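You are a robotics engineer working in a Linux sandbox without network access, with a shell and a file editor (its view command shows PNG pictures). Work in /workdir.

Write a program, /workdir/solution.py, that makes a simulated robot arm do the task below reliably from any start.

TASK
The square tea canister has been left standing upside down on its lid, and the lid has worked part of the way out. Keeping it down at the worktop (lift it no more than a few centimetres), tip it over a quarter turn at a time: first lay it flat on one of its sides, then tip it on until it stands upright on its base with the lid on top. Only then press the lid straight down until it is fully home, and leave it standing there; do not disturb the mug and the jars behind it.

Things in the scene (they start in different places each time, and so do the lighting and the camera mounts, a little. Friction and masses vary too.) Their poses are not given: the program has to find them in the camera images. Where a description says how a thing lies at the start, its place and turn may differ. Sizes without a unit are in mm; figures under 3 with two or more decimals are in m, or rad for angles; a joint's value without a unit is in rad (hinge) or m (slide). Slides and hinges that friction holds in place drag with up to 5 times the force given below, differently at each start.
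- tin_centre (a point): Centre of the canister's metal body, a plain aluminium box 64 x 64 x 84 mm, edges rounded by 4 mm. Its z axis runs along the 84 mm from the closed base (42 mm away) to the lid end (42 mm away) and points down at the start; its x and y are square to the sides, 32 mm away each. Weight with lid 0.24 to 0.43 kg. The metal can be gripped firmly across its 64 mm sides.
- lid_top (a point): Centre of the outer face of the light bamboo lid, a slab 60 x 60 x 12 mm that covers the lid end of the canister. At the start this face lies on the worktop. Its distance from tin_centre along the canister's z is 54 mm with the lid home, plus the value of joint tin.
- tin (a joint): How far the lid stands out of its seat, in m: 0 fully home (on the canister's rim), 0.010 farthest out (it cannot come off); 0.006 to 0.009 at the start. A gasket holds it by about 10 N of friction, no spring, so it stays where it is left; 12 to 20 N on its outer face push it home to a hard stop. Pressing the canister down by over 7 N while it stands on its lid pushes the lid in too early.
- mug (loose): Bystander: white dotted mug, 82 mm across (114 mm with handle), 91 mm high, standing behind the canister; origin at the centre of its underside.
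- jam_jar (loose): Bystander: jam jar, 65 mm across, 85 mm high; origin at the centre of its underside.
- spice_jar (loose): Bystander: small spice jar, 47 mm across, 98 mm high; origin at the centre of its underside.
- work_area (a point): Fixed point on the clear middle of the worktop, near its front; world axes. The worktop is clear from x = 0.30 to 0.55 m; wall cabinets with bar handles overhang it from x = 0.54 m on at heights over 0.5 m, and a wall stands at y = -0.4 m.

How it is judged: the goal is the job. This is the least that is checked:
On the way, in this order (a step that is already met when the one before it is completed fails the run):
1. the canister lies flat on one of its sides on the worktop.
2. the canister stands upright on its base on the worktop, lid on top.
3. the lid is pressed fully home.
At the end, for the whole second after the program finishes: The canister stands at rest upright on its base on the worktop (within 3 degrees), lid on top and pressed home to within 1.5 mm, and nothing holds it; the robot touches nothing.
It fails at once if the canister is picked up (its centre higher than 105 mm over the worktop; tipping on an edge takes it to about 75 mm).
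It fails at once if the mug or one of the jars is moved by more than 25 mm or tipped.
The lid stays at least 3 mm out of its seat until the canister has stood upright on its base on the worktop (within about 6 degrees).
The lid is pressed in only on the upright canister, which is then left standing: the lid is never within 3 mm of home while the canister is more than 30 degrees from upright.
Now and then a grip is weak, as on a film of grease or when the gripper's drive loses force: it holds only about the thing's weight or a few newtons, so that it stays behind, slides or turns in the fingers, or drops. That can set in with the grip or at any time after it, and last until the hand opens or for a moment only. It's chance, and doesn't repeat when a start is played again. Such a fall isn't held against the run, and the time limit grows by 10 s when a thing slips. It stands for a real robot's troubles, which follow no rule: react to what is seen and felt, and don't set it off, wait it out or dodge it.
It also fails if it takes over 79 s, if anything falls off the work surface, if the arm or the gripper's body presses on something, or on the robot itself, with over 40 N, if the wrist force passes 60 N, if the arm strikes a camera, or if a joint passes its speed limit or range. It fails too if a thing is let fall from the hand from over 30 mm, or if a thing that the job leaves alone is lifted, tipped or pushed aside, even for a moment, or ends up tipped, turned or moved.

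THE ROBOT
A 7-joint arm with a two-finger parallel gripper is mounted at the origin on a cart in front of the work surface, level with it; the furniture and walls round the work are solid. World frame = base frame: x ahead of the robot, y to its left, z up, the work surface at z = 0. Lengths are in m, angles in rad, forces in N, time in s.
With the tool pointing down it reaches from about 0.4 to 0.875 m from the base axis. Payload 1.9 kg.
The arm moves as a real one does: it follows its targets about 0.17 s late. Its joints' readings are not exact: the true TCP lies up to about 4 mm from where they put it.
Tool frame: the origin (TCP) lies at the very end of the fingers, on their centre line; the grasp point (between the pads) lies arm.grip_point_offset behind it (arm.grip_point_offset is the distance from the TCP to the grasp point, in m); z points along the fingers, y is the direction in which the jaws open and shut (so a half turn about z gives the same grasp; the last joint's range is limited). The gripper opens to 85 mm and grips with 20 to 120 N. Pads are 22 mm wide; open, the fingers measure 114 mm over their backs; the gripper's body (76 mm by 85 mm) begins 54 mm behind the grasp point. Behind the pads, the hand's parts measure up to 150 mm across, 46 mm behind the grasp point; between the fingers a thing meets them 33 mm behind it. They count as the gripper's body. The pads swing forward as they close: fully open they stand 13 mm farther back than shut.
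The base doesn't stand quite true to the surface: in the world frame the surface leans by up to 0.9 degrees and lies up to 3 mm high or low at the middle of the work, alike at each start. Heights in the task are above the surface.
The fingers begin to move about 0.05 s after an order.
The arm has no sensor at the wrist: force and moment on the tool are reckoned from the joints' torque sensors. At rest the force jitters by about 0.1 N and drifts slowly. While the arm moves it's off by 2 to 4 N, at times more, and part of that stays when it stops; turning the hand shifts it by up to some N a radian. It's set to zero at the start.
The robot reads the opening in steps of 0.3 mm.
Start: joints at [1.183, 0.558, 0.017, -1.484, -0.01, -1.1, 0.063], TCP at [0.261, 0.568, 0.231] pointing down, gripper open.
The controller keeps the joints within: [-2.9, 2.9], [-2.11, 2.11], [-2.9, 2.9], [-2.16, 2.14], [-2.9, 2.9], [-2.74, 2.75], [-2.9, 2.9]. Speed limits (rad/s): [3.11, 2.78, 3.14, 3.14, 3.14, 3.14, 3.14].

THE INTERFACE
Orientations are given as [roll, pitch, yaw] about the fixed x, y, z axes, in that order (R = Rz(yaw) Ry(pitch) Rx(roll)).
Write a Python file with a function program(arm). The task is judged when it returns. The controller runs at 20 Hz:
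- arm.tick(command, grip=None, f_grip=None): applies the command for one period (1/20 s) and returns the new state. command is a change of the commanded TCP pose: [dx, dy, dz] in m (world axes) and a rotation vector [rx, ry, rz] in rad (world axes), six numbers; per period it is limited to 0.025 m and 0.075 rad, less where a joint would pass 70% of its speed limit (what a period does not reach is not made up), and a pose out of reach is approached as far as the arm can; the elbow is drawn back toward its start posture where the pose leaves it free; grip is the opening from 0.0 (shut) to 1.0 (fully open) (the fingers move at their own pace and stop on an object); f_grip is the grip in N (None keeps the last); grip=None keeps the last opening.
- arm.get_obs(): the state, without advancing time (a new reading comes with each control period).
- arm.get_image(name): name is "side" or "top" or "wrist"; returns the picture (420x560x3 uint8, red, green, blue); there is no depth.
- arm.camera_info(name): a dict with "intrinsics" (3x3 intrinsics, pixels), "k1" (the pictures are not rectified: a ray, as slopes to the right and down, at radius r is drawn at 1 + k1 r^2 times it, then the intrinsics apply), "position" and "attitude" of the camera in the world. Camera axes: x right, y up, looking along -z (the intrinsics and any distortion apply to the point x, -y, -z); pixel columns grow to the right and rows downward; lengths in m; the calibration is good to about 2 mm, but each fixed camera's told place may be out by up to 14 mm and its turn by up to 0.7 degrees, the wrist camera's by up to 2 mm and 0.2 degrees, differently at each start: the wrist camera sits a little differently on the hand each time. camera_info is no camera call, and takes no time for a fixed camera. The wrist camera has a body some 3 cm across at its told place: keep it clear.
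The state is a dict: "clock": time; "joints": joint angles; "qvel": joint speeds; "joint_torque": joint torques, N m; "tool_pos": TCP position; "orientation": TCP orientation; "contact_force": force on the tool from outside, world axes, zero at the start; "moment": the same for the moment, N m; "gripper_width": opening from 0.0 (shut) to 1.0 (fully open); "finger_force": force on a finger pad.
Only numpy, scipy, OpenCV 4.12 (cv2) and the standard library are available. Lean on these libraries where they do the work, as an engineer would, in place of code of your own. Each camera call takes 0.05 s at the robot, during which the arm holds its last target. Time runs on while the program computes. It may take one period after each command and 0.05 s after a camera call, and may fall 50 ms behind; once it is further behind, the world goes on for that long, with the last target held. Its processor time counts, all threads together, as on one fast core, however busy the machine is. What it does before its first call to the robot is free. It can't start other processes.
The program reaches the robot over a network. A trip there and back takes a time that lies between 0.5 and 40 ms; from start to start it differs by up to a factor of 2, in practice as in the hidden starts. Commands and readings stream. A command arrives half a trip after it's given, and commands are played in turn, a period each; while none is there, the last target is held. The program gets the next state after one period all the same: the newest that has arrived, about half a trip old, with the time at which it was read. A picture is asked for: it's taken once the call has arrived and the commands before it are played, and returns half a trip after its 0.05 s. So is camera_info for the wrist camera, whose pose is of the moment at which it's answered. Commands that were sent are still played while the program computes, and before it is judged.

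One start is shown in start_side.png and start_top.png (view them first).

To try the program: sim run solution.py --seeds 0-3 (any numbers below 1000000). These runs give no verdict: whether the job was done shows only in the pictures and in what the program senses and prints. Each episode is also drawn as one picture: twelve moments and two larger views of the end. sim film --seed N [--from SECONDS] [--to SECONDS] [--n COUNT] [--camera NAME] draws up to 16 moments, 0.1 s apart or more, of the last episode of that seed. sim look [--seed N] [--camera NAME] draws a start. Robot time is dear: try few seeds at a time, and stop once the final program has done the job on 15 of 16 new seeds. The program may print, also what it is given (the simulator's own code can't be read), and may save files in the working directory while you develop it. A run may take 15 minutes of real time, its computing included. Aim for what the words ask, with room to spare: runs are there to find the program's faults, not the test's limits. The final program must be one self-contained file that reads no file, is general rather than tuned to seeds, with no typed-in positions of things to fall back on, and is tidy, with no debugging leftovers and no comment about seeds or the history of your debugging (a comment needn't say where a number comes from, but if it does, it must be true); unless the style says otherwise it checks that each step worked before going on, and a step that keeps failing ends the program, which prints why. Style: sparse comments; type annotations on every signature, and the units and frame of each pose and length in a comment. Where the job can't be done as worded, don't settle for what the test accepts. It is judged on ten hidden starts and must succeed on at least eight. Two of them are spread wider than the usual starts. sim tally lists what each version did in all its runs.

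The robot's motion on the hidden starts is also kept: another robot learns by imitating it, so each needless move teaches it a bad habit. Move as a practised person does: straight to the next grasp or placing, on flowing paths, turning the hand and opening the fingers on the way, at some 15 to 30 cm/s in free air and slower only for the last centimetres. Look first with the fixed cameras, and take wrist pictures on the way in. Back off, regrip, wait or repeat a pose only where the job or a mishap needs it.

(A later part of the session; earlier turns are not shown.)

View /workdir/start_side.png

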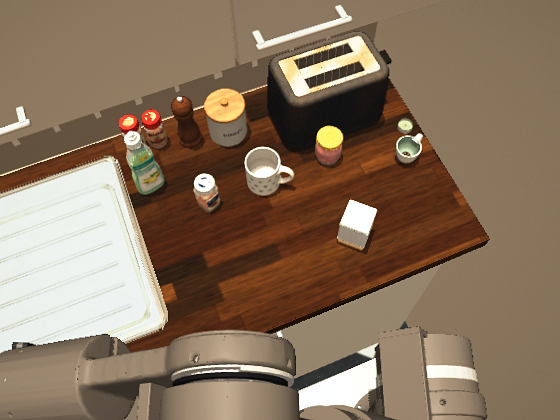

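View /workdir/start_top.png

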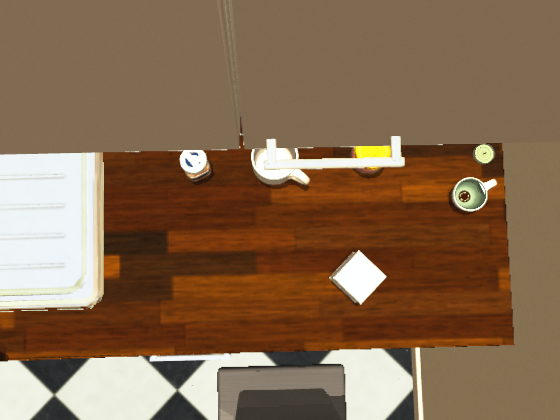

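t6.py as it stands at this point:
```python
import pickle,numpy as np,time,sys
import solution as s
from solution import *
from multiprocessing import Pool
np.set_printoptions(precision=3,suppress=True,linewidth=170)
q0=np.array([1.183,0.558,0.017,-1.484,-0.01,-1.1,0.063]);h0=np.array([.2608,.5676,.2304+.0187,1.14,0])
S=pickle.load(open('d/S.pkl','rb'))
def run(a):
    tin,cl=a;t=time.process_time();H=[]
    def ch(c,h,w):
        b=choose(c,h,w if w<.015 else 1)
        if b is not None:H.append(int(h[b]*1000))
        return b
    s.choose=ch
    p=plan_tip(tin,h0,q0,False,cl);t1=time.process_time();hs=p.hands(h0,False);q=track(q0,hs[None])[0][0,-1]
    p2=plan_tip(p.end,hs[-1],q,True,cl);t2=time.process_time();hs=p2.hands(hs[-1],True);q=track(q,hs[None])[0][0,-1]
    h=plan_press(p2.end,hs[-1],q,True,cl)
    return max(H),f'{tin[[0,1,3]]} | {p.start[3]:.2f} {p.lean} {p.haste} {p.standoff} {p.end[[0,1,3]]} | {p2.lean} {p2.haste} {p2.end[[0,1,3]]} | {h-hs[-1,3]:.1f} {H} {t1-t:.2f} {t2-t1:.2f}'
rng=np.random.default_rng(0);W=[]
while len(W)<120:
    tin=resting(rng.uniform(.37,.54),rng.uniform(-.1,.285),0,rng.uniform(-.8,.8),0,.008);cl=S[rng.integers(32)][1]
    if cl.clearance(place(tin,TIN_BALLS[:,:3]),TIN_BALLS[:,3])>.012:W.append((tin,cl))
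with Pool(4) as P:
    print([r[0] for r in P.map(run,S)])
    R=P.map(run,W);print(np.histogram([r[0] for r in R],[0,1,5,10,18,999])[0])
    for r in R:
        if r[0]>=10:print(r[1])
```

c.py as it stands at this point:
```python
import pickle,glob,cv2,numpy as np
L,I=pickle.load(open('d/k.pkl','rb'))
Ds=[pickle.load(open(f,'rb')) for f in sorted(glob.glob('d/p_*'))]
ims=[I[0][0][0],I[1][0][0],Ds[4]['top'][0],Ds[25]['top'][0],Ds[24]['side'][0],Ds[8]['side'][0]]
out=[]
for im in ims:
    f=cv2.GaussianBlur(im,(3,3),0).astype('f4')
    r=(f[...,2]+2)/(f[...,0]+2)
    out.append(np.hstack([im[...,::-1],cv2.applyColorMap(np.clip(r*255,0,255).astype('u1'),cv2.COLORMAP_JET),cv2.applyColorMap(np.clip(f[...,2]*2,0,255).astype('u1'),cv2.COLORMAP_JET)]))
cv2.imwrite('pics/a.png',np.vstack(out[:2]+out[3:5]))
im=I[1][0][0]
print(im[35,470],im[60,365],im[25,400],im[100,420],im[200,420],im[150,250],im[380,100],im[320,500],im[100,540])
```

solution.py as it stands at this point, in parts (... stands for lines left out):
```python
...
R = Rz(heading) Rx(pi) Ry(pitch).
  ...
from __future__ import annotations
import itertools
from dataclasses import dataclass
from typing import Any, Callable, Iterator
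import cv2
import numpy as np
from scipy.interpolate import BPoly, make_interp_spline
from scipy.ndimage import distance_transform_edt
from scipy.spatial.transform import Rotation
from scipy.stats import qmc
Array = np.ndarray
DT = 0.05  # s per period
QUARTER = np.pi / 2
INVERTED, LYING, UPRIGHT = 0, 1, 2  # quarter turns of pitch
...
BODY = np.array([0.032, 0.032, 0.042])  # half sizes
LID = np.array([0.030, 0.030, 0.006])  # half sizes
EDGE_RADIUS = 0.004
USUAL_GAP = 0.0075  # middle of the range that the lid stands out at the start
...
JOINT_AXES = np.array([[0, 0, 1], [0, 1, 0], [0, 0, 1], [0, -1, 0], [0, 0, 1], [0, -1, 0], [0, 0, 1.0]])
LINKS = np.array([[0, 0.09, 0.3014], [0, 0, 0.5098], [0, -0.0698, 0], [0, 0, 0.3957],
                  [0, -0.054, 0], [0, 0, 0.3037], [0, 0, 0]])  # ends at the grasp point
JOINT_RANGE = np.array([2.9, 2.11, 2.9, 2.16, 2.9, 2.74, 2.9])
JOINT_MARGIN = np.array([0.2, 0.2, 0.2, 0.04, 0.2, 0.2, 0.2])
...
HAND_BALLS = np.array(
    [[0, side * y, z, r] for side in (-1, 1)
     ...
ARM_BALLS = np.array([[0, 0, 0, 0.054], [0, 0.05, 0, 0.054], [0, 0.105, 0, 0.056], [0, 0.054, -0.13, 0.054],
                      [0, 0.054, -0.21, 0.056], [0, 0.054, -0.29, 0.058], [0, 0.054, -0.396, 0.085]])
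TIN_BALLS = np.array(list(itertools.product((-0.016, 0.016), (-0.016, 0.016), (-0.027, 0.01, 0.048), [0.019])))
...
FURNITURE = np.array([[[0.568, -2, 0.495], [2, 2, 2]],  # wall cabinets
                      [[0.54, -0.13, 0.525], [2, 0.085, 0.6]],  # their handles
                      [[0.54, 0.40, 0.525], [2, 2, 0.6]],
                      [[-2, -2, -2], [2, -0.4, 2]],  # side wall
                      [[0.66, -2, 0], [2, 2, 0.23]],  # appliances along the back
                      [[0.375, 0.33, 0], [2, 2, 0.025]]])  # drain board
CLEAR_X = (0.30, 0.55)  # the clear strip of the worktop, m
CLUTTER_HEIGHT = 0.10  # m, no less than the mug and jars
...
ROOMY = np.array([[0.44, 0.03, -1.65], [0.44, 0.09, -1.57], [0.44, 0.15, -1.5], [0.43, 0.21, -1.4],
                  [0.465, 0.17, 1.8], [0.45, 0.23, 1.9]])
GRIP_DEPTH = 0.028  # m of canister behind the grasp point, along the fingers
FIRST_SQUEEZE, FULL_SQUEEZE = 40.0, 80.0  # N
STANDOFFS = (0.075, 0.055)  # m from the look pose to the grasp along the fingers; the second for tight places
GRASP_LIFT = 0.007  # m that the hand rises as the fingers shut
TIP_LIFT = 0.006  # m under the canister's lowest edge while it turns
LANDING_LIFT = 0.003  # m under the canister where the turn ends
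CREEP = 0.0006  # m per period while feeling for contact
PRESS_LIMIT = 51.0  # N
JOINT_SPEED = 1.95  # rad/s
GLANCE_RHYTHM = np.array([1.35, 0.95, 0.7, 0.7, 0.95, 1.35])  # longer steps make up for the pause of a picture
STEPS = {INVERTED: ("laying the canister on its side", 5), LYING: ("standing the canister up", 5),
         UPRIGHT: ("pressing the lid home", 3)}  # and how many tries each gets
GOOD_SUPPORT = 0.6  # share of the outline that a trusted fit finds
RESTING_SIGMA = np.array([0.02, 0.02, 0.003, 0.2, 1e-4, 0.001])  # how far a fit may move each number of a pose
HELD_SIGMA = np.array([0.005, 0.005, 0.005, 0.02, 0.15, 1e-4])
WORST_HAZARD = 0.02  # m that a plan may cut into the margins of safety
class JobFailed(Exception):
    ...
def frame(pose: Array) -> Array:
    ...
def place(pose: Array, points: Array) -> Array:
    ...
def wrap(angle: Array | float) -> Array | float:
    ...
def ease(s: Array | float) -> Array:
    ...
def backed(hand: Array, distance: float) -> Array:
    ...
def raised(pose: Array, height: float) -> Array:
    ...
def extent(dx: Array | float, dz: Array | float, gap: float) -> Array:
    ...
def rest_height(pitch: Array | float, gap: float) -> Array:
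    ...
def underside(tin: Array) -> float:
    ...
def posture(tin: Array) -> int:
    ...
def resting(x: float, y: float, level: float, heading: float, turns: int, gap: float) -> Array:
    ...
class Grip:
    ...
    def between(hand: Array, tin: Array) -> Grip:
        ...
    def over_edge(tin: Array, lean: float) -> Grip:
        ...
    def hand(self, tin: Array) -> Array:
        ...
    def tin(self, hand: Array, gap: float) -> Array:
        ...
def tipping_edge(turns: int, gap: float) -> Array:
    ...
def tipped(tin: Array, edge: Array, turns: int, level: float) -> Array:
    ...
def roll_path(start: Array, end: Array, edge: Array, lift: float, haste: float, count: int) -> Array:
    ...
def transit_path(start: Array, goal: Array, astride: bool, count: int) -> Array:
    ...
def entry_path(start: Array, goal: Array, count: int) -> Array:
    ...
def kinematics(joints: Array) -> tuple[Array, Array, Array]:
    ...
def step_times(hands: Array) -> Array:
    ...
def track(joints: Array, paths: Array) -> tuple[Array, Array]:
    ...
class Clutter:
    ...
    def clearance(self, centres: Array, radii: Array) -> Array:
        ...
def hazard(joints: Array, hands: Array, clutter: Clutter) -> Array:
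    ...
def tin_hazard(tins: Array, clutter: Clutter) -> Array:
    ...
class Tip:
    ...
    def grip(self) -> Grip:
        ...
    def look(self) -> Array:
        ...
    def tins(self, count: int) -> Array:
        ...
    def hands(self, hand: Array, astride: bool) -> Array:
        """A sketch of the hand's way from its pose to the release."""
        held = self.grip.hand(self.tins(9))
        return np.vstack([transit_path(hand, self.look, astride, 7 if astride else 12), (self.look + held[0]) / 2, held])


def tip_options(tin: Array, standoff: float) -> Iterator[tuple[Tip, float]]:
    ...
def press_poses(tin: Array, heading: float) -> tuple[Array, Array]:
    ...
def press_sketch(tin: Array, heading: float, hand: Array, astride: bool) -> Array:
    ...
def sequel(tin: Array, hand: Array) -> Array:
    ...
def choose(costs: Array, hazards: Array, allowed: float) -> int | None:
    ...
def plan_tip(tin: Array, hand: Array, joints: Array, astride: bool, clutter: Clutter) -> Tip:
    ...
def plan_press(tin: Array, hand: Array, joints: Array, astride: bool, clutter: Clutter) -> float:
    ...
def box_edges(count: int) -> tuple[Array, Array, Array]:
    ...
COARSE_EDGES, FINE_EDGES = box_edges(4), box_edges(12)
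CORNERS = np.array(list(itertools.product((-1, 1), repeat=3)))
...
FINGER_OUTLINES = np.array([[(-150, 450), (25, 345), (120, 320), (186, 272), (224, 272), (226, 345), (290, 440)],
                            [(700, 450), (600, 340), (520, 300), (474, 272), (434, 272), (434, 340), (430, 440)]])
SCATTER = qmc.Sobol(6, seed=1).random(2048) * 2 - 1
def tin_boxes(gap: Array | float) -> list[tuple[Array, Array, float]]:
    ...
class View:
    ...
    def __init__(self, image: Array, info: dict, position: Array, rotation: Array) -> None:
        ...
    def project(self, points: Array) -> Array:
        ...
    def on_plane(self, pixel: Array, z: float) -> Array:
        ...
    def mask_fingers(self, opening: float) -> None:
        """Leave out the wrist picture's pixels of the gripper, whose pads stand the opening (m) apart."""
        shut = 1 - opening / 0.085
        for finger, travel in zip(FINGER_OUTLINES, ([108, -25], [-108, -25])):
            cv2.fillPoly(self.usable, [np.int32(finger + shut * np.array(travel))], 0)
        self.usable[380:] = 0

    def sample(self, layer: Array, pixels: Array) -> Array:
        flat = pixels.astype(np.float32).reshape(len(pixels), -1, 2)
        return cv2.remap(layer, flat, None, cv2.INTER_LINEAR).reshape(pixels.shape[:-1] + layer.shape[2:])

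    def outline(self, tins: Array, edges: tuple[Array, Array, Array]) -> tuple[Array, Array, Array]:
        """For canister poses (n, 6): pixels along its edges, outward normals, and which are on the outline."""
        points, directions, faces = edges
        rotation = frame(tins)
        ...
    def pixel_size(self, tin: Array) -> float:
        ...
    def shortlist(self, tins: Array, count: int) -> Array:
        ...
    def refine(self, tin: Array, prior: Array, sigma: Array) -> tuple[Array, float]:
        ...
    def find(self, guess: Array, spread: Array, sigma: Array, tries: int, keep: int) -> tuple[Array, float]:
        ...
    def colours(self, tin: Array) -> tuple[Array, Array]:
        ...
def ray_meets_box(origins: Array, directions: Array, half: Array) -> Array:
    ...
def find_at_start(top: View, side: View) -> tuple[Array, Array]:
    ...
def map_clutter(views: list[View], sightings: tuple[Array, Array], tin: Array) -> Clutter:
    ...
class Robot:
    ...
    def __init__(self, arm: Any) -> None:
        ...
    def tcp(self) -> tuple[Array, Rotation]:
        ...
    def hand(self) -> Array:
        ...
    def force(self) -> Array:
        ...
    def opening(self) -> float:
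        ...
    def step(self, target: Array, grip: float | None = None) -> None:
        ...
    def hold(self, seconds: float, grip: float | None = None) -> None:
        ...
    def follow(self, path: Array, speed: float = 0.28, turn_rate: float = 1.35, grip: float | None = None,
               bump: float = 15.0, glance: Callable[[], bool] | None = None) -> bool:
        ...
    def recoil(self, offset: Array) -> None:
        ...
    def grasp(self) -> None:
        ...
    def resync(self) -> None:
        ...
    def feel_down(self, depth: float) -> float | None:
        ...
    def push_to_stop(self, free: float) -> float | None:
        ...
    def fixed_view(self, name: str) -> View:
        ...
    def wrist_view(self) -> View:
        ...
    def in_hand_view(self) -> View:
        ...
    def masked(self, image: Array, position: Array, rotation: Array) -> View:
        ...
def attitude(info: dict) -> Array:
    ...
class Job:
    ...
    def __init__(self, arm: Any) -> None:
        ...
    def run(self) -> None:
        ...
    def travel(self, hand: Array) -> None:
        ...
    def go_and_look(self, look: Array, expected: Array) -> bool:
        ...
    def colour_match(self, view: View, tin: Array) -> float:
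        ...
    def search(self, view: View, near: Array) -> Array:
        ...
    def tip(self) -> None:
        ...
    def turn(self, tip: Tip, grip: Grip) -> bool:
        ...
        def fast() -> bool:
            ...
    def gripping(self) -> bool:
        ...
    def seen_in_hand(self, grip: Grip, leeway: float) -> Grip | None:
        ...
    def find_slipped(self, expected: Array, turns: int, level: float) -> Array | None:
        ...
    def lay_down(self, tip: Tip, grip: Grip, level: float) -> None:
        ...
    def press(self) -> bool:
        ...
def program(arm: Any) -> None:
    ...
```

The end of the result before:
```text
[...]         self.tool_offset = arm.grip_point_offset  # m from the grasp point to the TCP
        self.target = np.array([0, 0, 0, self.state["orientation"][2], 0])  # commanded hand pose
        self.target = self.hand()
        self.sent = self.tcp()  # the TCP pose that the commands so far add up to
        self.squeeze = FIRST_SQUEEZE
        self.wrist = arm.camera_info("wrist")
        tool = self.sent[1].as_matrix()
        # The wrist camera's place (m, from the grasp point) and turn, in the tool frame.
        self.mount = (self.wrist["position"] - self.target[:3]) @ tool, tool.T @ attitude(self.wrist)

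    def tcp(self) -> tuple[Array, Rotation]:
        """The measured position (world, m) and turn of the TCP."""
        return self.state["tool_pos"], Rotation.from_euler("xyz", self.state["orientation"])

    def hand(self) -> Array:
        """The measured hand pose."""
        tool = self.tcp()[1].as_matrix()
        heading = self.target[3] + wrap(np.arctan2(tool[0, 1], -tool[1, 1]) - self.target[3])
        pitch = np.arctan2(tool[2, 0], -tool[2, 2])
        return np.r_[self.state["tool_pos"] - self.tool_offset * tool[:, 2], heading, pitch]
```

```bash
cd /workdir; python3 - <<'E'
s=open('solution.py').read()
s=s.replace('''        return np.vstack([transit_path(hand, self.look, astride, 7 if astride else 12), (self.look + held[0]) / 2, held])
''','''        approach = transit_path(hand, self.look, astride, 7 if astride else 12)
        return np.vstack([approach, (self.look + held[0]) / 2, held])
''')
s=s.replace('''    def sample(self, layer: Array, pixels: Array) -> Array:
''','''    def sample(self, layer: Array, pixels: Array) -> Array:
        """Values of a picture-sized layer at pixels (n, ..., 2)."""
''')
open('solution.py','w').write(s)
t=open('t6.py').read()
a=t.index('def run(');b=t.index('rng=')
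t=t[:a]+'''def run(a):
    tin,cl=a;out=[]
    try:p=plan_tip(tin,h0,q0,False,cl)
    except JobFailed:return [('first',tin[[0,1,3]])]
    hs=p.hands(h0,False);Q=track(q0,hs[None])[0][0];T=p.tins(9)
    for k,face in ((0,0),(2,0),(3,1),(5,1)):
        t=tipped(T[k],tipping_edge(0,tin[5]),face,0);h=hs[13+k];q=Q[13+k]
        try:
            for _ in range(2-face):
                p2=plan_tip(t,h,q,True,cl);H=p2.hands(h,True);q=track(q,H[None])[0][0,-1];h=H[-1];t=p2.end
            plan_press(t,h,q,True,cl)
        except JobFailed as e:out.append((k,face,tin[[0,1,3]],t[[0,1,3]],str(e)[20:]))
    return out
'''+t[b:t.index('with Pool')]+'''with Pool(4) as P:
    for nm,X in(('real',S),('wide',W[:40])):
        print(nm)
        for r in P.map(run,X):
            for x in r:print(*x)
'''
open('t12.py','w').write(t)
E
OMP_NUM_THREADS=1 OPENBLAS_NUM_THREADS=1 python3 t12.py; sim film --seed 3 --from 1.5 --to 7 --n 12 --camera top
```

```text
real
2 0 [ 0.537 -0.055 -0.153] [0.508 0.038 1.539] tip the canister
3 1 [ 0.537 -0.055 -0.153] [ 0.496 -0.006  1.599] tip the canister
5 1 [0.472 0.045 0.504] [0.475 0.13  1.966] press the lid
wide
3 1 [ 0.528 -0.075  0.546] [ 0.548 -0.    -2.241] tip the canister
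picture: /workdir/pics/part_1_3.png
```

View /workdir/pics/part_1_3.png

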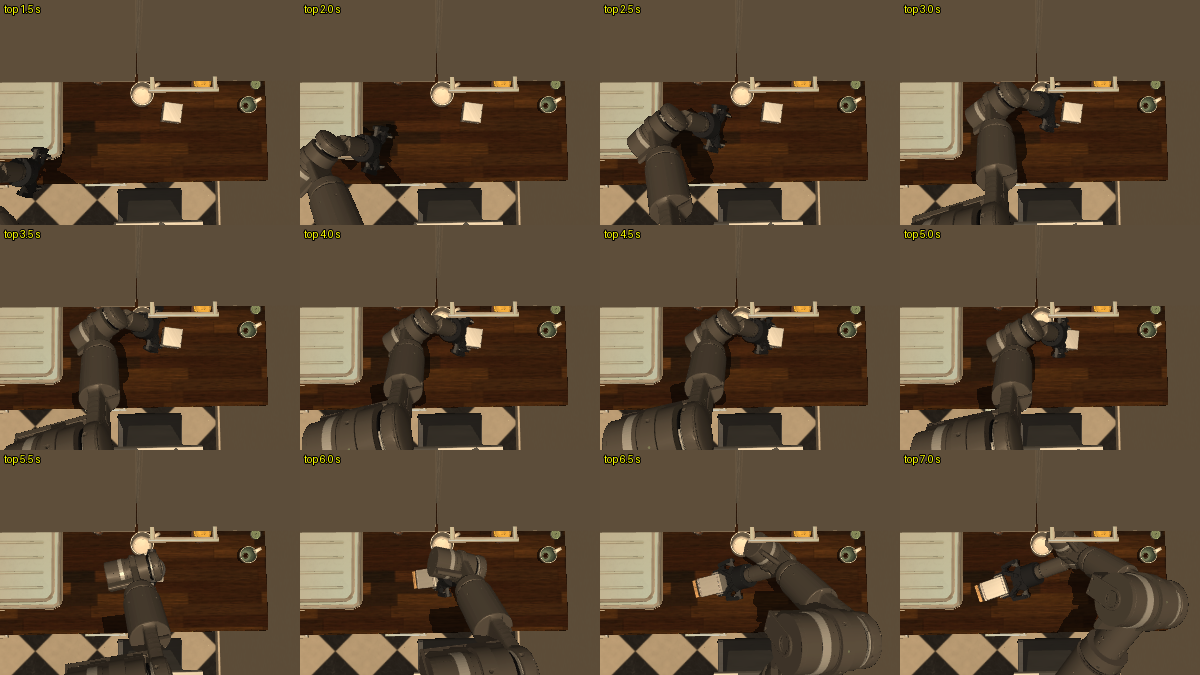

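```bash
cd /workdir; sim run solution.py --seeds 2000-2015 > fin.txt; grep -v -e printed -e picture fin.txt | sed 's/peaks (.*limit)://' | paste -sd' ' | sed 's/seed /\nseed /g' | tr -s ' '; grep picture fin.txt | head -1
```

```text

seed 2000: ran (18.08 s, 0.11 s of it while the program computed) {'wrist_N': 27.29, 'joint_speed': 0.56} Done: the lid slid 7.7 mm to its stop. 
seed 2001: ran (20.53 s, 0.16 s of it while the program computed) {'wrist_N': 31.01, 'joint_speed': 0.56} Done: the lid slid 7.1 mm to its stop. 
seed 2002: ran (18.61 s, 0.1 s of it while the program computed) {'wrist_N': 28.25, 'joint_speed': 0.55} Done: the lid slid 7.9 mm to its stop. 
seed 2003: ran (17.91 s, 0.11 s of it while the program computed) {'wrist_N': 28.43, 'joint_speed': 0.54} Done: the lid slid 8.7 mm to its stop. 
seed 2004: ran (18.29 s, 0.2 s of it while the program computed) {'wrist_N': 27.22, 'joint_speed': 0.56} Done: the lid slid 7.2 mm to its stop. 
seed 2005: ran (18.42 s, 0.1 s of it while the program computed) {'wrist_N': 28.95, 'joint_speed': 0.56} Done: the lid slid 8.0 mm to its stop. 
seed 2006: ran (19.17 s, 0.1 s of it while the program computed) {'wrist_N': 27.98, 'joint_speed': 0.56} Done: the lid slid 8.6 mm to its stop. 
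seed 2007: ran (18.27 s, 0.2 s of it while the program computed) {'wrist_N': 29.47, 'joint_speed': 0.56} Done: the lid slid 6.6 mm to its stop. 
seed 2008: ran (20.25 s, 0.1 s of it while the program computed) {'wrist_N': 29.83, 'joint_speed': 0.54} Done: the lid slid 7.4 mm to its stop. 
seed 2009: ran (19.87 s, 0.07 s of it while the program computed) {'wrist_N': 29.65, 'joint_speed': 0.55} Done: the lid slid 7.6 mm to its stop. 
seed 2010: ran (19.07 s, 0.14 s of it while the program computed) {'wrist_N': 29.6, 'joint_speed': 0.54} Done: the lid slid 8.8 mm to its stop. 
seed 2011: ran (19.6 s, 0.1 s of it while the program computed) {'wrist_N': 30.74, 'joint_speed': 0.55} Done: the lid slid 7.7 mm to its stop. 
seed 2012: ran (19.22 s, 0.22 s of it while the program computed) {'wrist_N': 29.09, 'joint_speed': 0.56} Done: the lid slid 8.7 mm to its stop. 
seed 2013: ran (18.87 s, 0.35 s of it while the program computed) {'wrist_N': 28.52, 'joint_speed': 0.55} Done: the lid slid 8.1 mm to its stop. 
seed 2014: ran (18.36 s, 0.12 s of it while the program computed) {'wrist_N': 29.5, 'joint_speed': 0.56} Done: the lid slid 8.4 mm to its stop. 
seed 2015: ran (20.72 s, 0.12 s of it while the program computed) {'wrist_N': 28.14, 'joint_speed': 0.54} Done: the lid slid 6.0 mm to its stop. 16 run
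seed 2000 drawn, picture: /workdir/pics/film_77_2000.png
```

```bash
cd /workdir; for s in $(seq 2000 2015); do sim look --seed $s --camera top >/dev/null; done; python3 - <<'E'
import cv2,numpy as np,re,glob
fs=re.findall(r'/workdir/pics/film_\d+_(\d+).png',open('fin.txt').read());out=[]
for s in fs:
    f=cv2.imread(glob.glob(f'pics/film_*_{s}.png')[0]);a=cv2.imread(sorted(glob.glob(f'pics/look_{s}*.png'))[-1])
    top=cv2.resize(f[675:,600:],(560,420));w=cv2.resize(f[675:,:600],(560,420))
    out.append(np.hstack([a[115:295,110:440],top[115:295,110:440],cv2.resize(w,(240,180))]))
cv2.imwrite('pics/a.png',np.vstack([np.hstack(out[i:i+2]) for i in range(0,16,2)]))
E
sim tally | tail -5; awk 'length>120' solution.py
```

View /workdir/pics/a.png

View /workdir/pics/film_77_2000.png

```text
version 14, dev.py: 1 runs, on seeds 7; peak wrist force 56 N, highest fall 0 mm, largest shift of a thing to be left alone 0 mm
version 15, dev.py: 12 runs, on seeds 100-111; peak wrist force 31 N, highest fall 3 mm, largest shift of a thing to be left alone 0 mm
version 16, dev.py: 1 runs, on seeds 5; peak wrist force 29 N, highest fall 26 mm, largest shift of a thing to be left alone 0 mm
version 17, dev.py: 1 runs, on seeds 104; peak wrist force 29 N, highest fall 16 mm, largest shift of a thing to be left alone 0 mm
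version 18, solution.py as it stands: 16 runs, on seeds 2000-2015; peak wrist force 31 N, highest fall 1 mm, largest shift of a thing to be left alone 0 mm
Traceback (most recent call last):
  File "<stdin>", line 4, in <module>
IndexError: list index out of range
```

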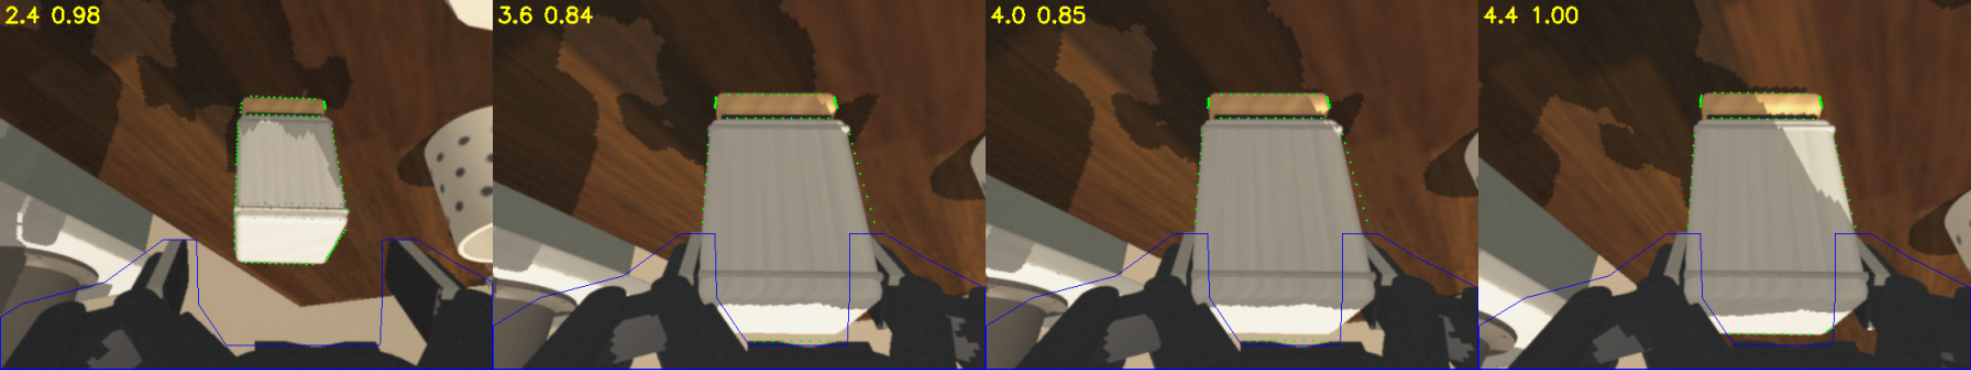

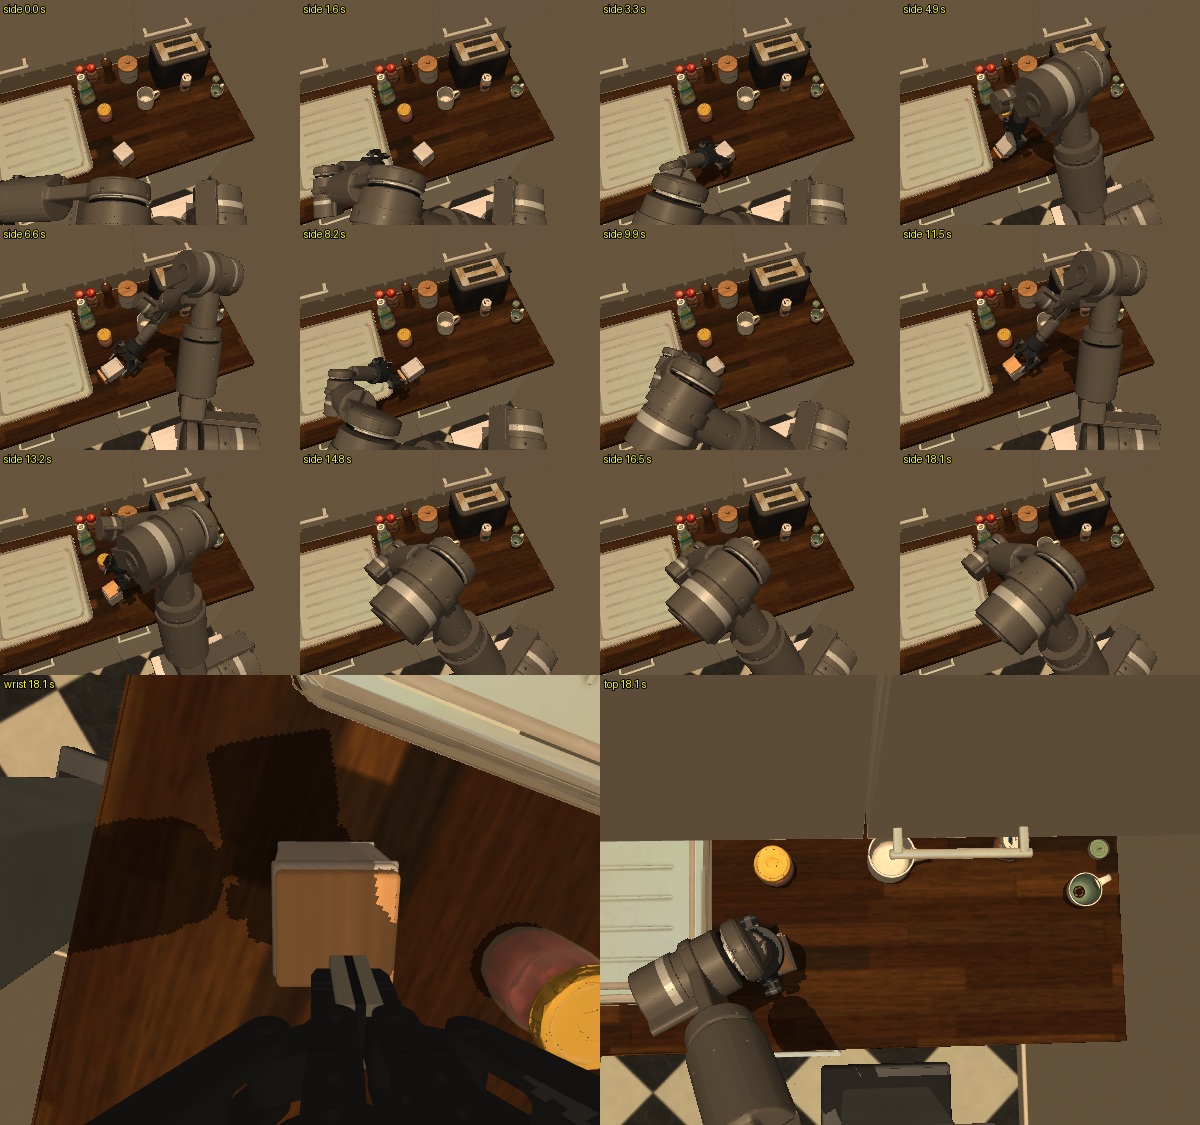

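```bash
cd /workdir && sim tally | tail -8; ls pics | grep -E '_20(0|1)[0-9]' | head -50; wc -l solution.py; python -c "
import cv2,glob,numpy as np
fs=sorted(glob.glob('pics/film_77_20[01][0-9].png'));print(len(fs))
ts=[]
for f in fs:
    i=cv2.imread(f); t=cv2.resize(i[675:],(800,300)); cv2.putText(t,f[-8:-4],(5,290),0,0.7,(0,0,255),2); ts.append(t)
for k in range(2):
    s=ts[8*k:8*k+8]
    cv2.imwrite(f'end{k}.png',np.vstack([np.hstack(s[j:j+2]) for j in range(0,8,2)]))
"
```

```text
version 11, dev.py: 1 runs, on seeds 6; peak wrist force 44 N, highest fall 3 mm, largest shift of a thing to be left alone 0 mm
version 12, dev.py: 1 runs, on seeds 5; peak wrist force 28 N, highest fall 1 mm, largest shift of a thing to be left alone 0 mm
version 13, dev.py: 1 runs, on seeds 6; peak wrist force 30 N, highest fall 3 mm, largest shift of a thing to be left alone 0 mm
version 14, dev.py: 1 runs, on seeds 7; peak wrist force 56 N, highest fall 0 mm, largest shift of a thing to be left alone 0 mm
version 15, dev.py: 12 runs, on seeds 100-111; peak wrist force 31 N, highest fall 3 mm, largest shift of a thing to be left alone 0 mm
version 16, dev.py: 1 runs, on seeds 5; peak wrist force 29 N, highest fall 26 mm, largest shift of a thing to be left alone 0 mm
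version 17, dev.py: 1 runs, on seeds 104; peak wrist force 29 N, highest fall 16 mm, largest shift of a thing to be left alone 0 mm
version 18, solution.py as it stands: 16 runs, on seeds 2000-2015; peak wrist force 31 N, highest fall 1 mm, largest shift of a thing to be left alone 0 mm
film_77_2000.png
film_77_2001.png
film_77_2002.png
film_77_2003.png
film_77_2004.png
film_77_2005.png
film_77_2006.png
film_77_2007.png
film_77_2008.png
film_77_2009.png
film_77_2010.png
film_77_2011.png
film_77_2012.png
film_77_2013.png
film_77_2014.png
film_77_2015.png
971 solution.py
16
```

View /workdir/end0.png

View /workdir/end1.png

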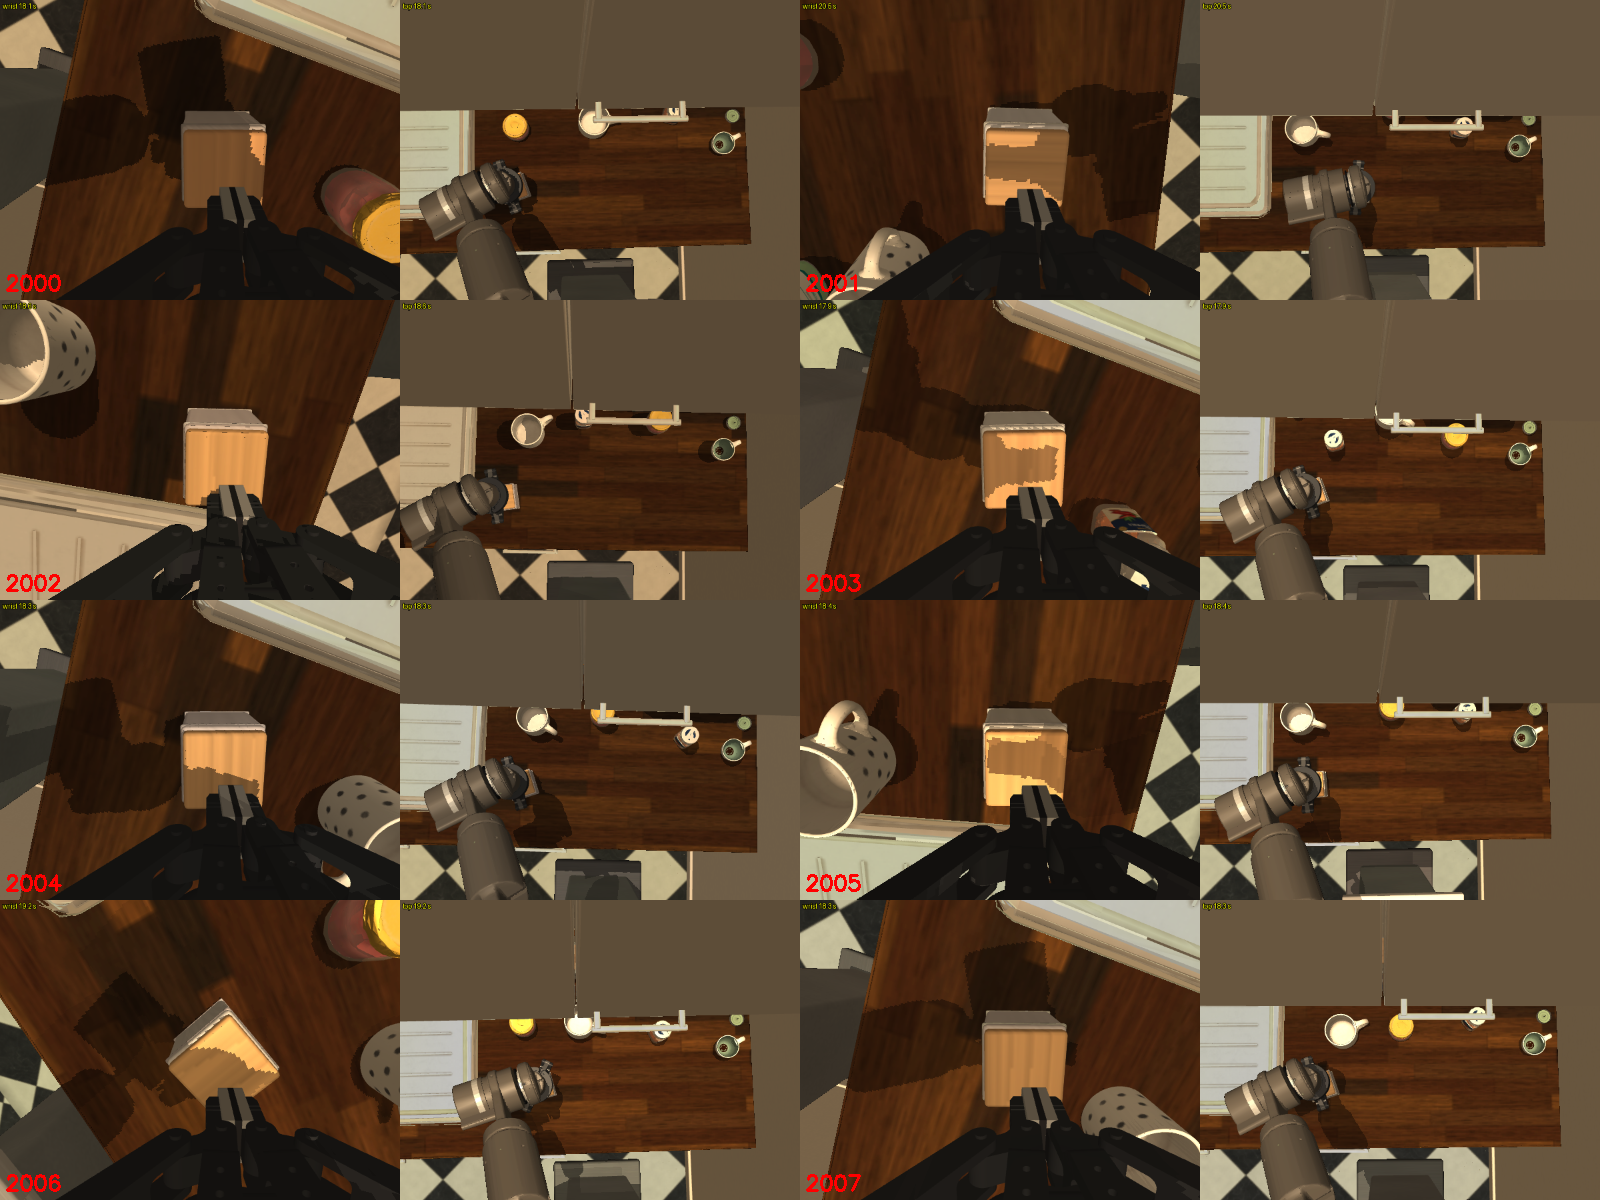

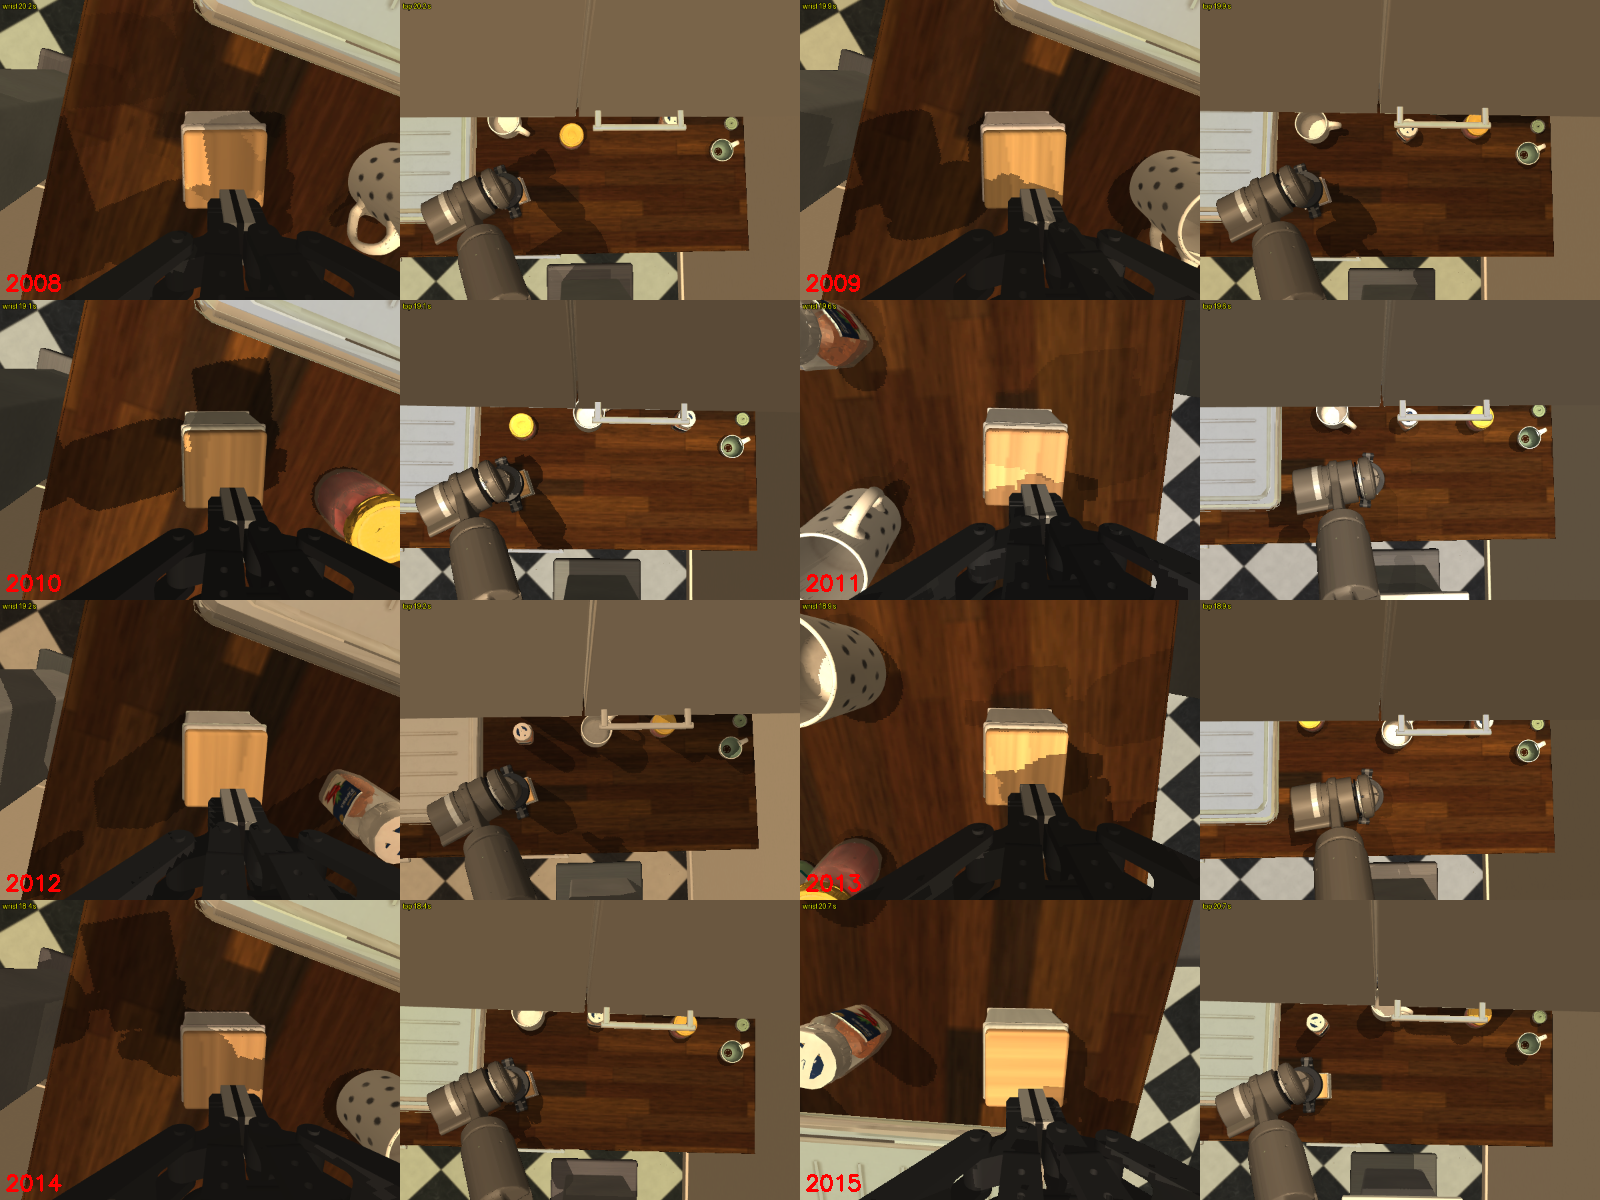

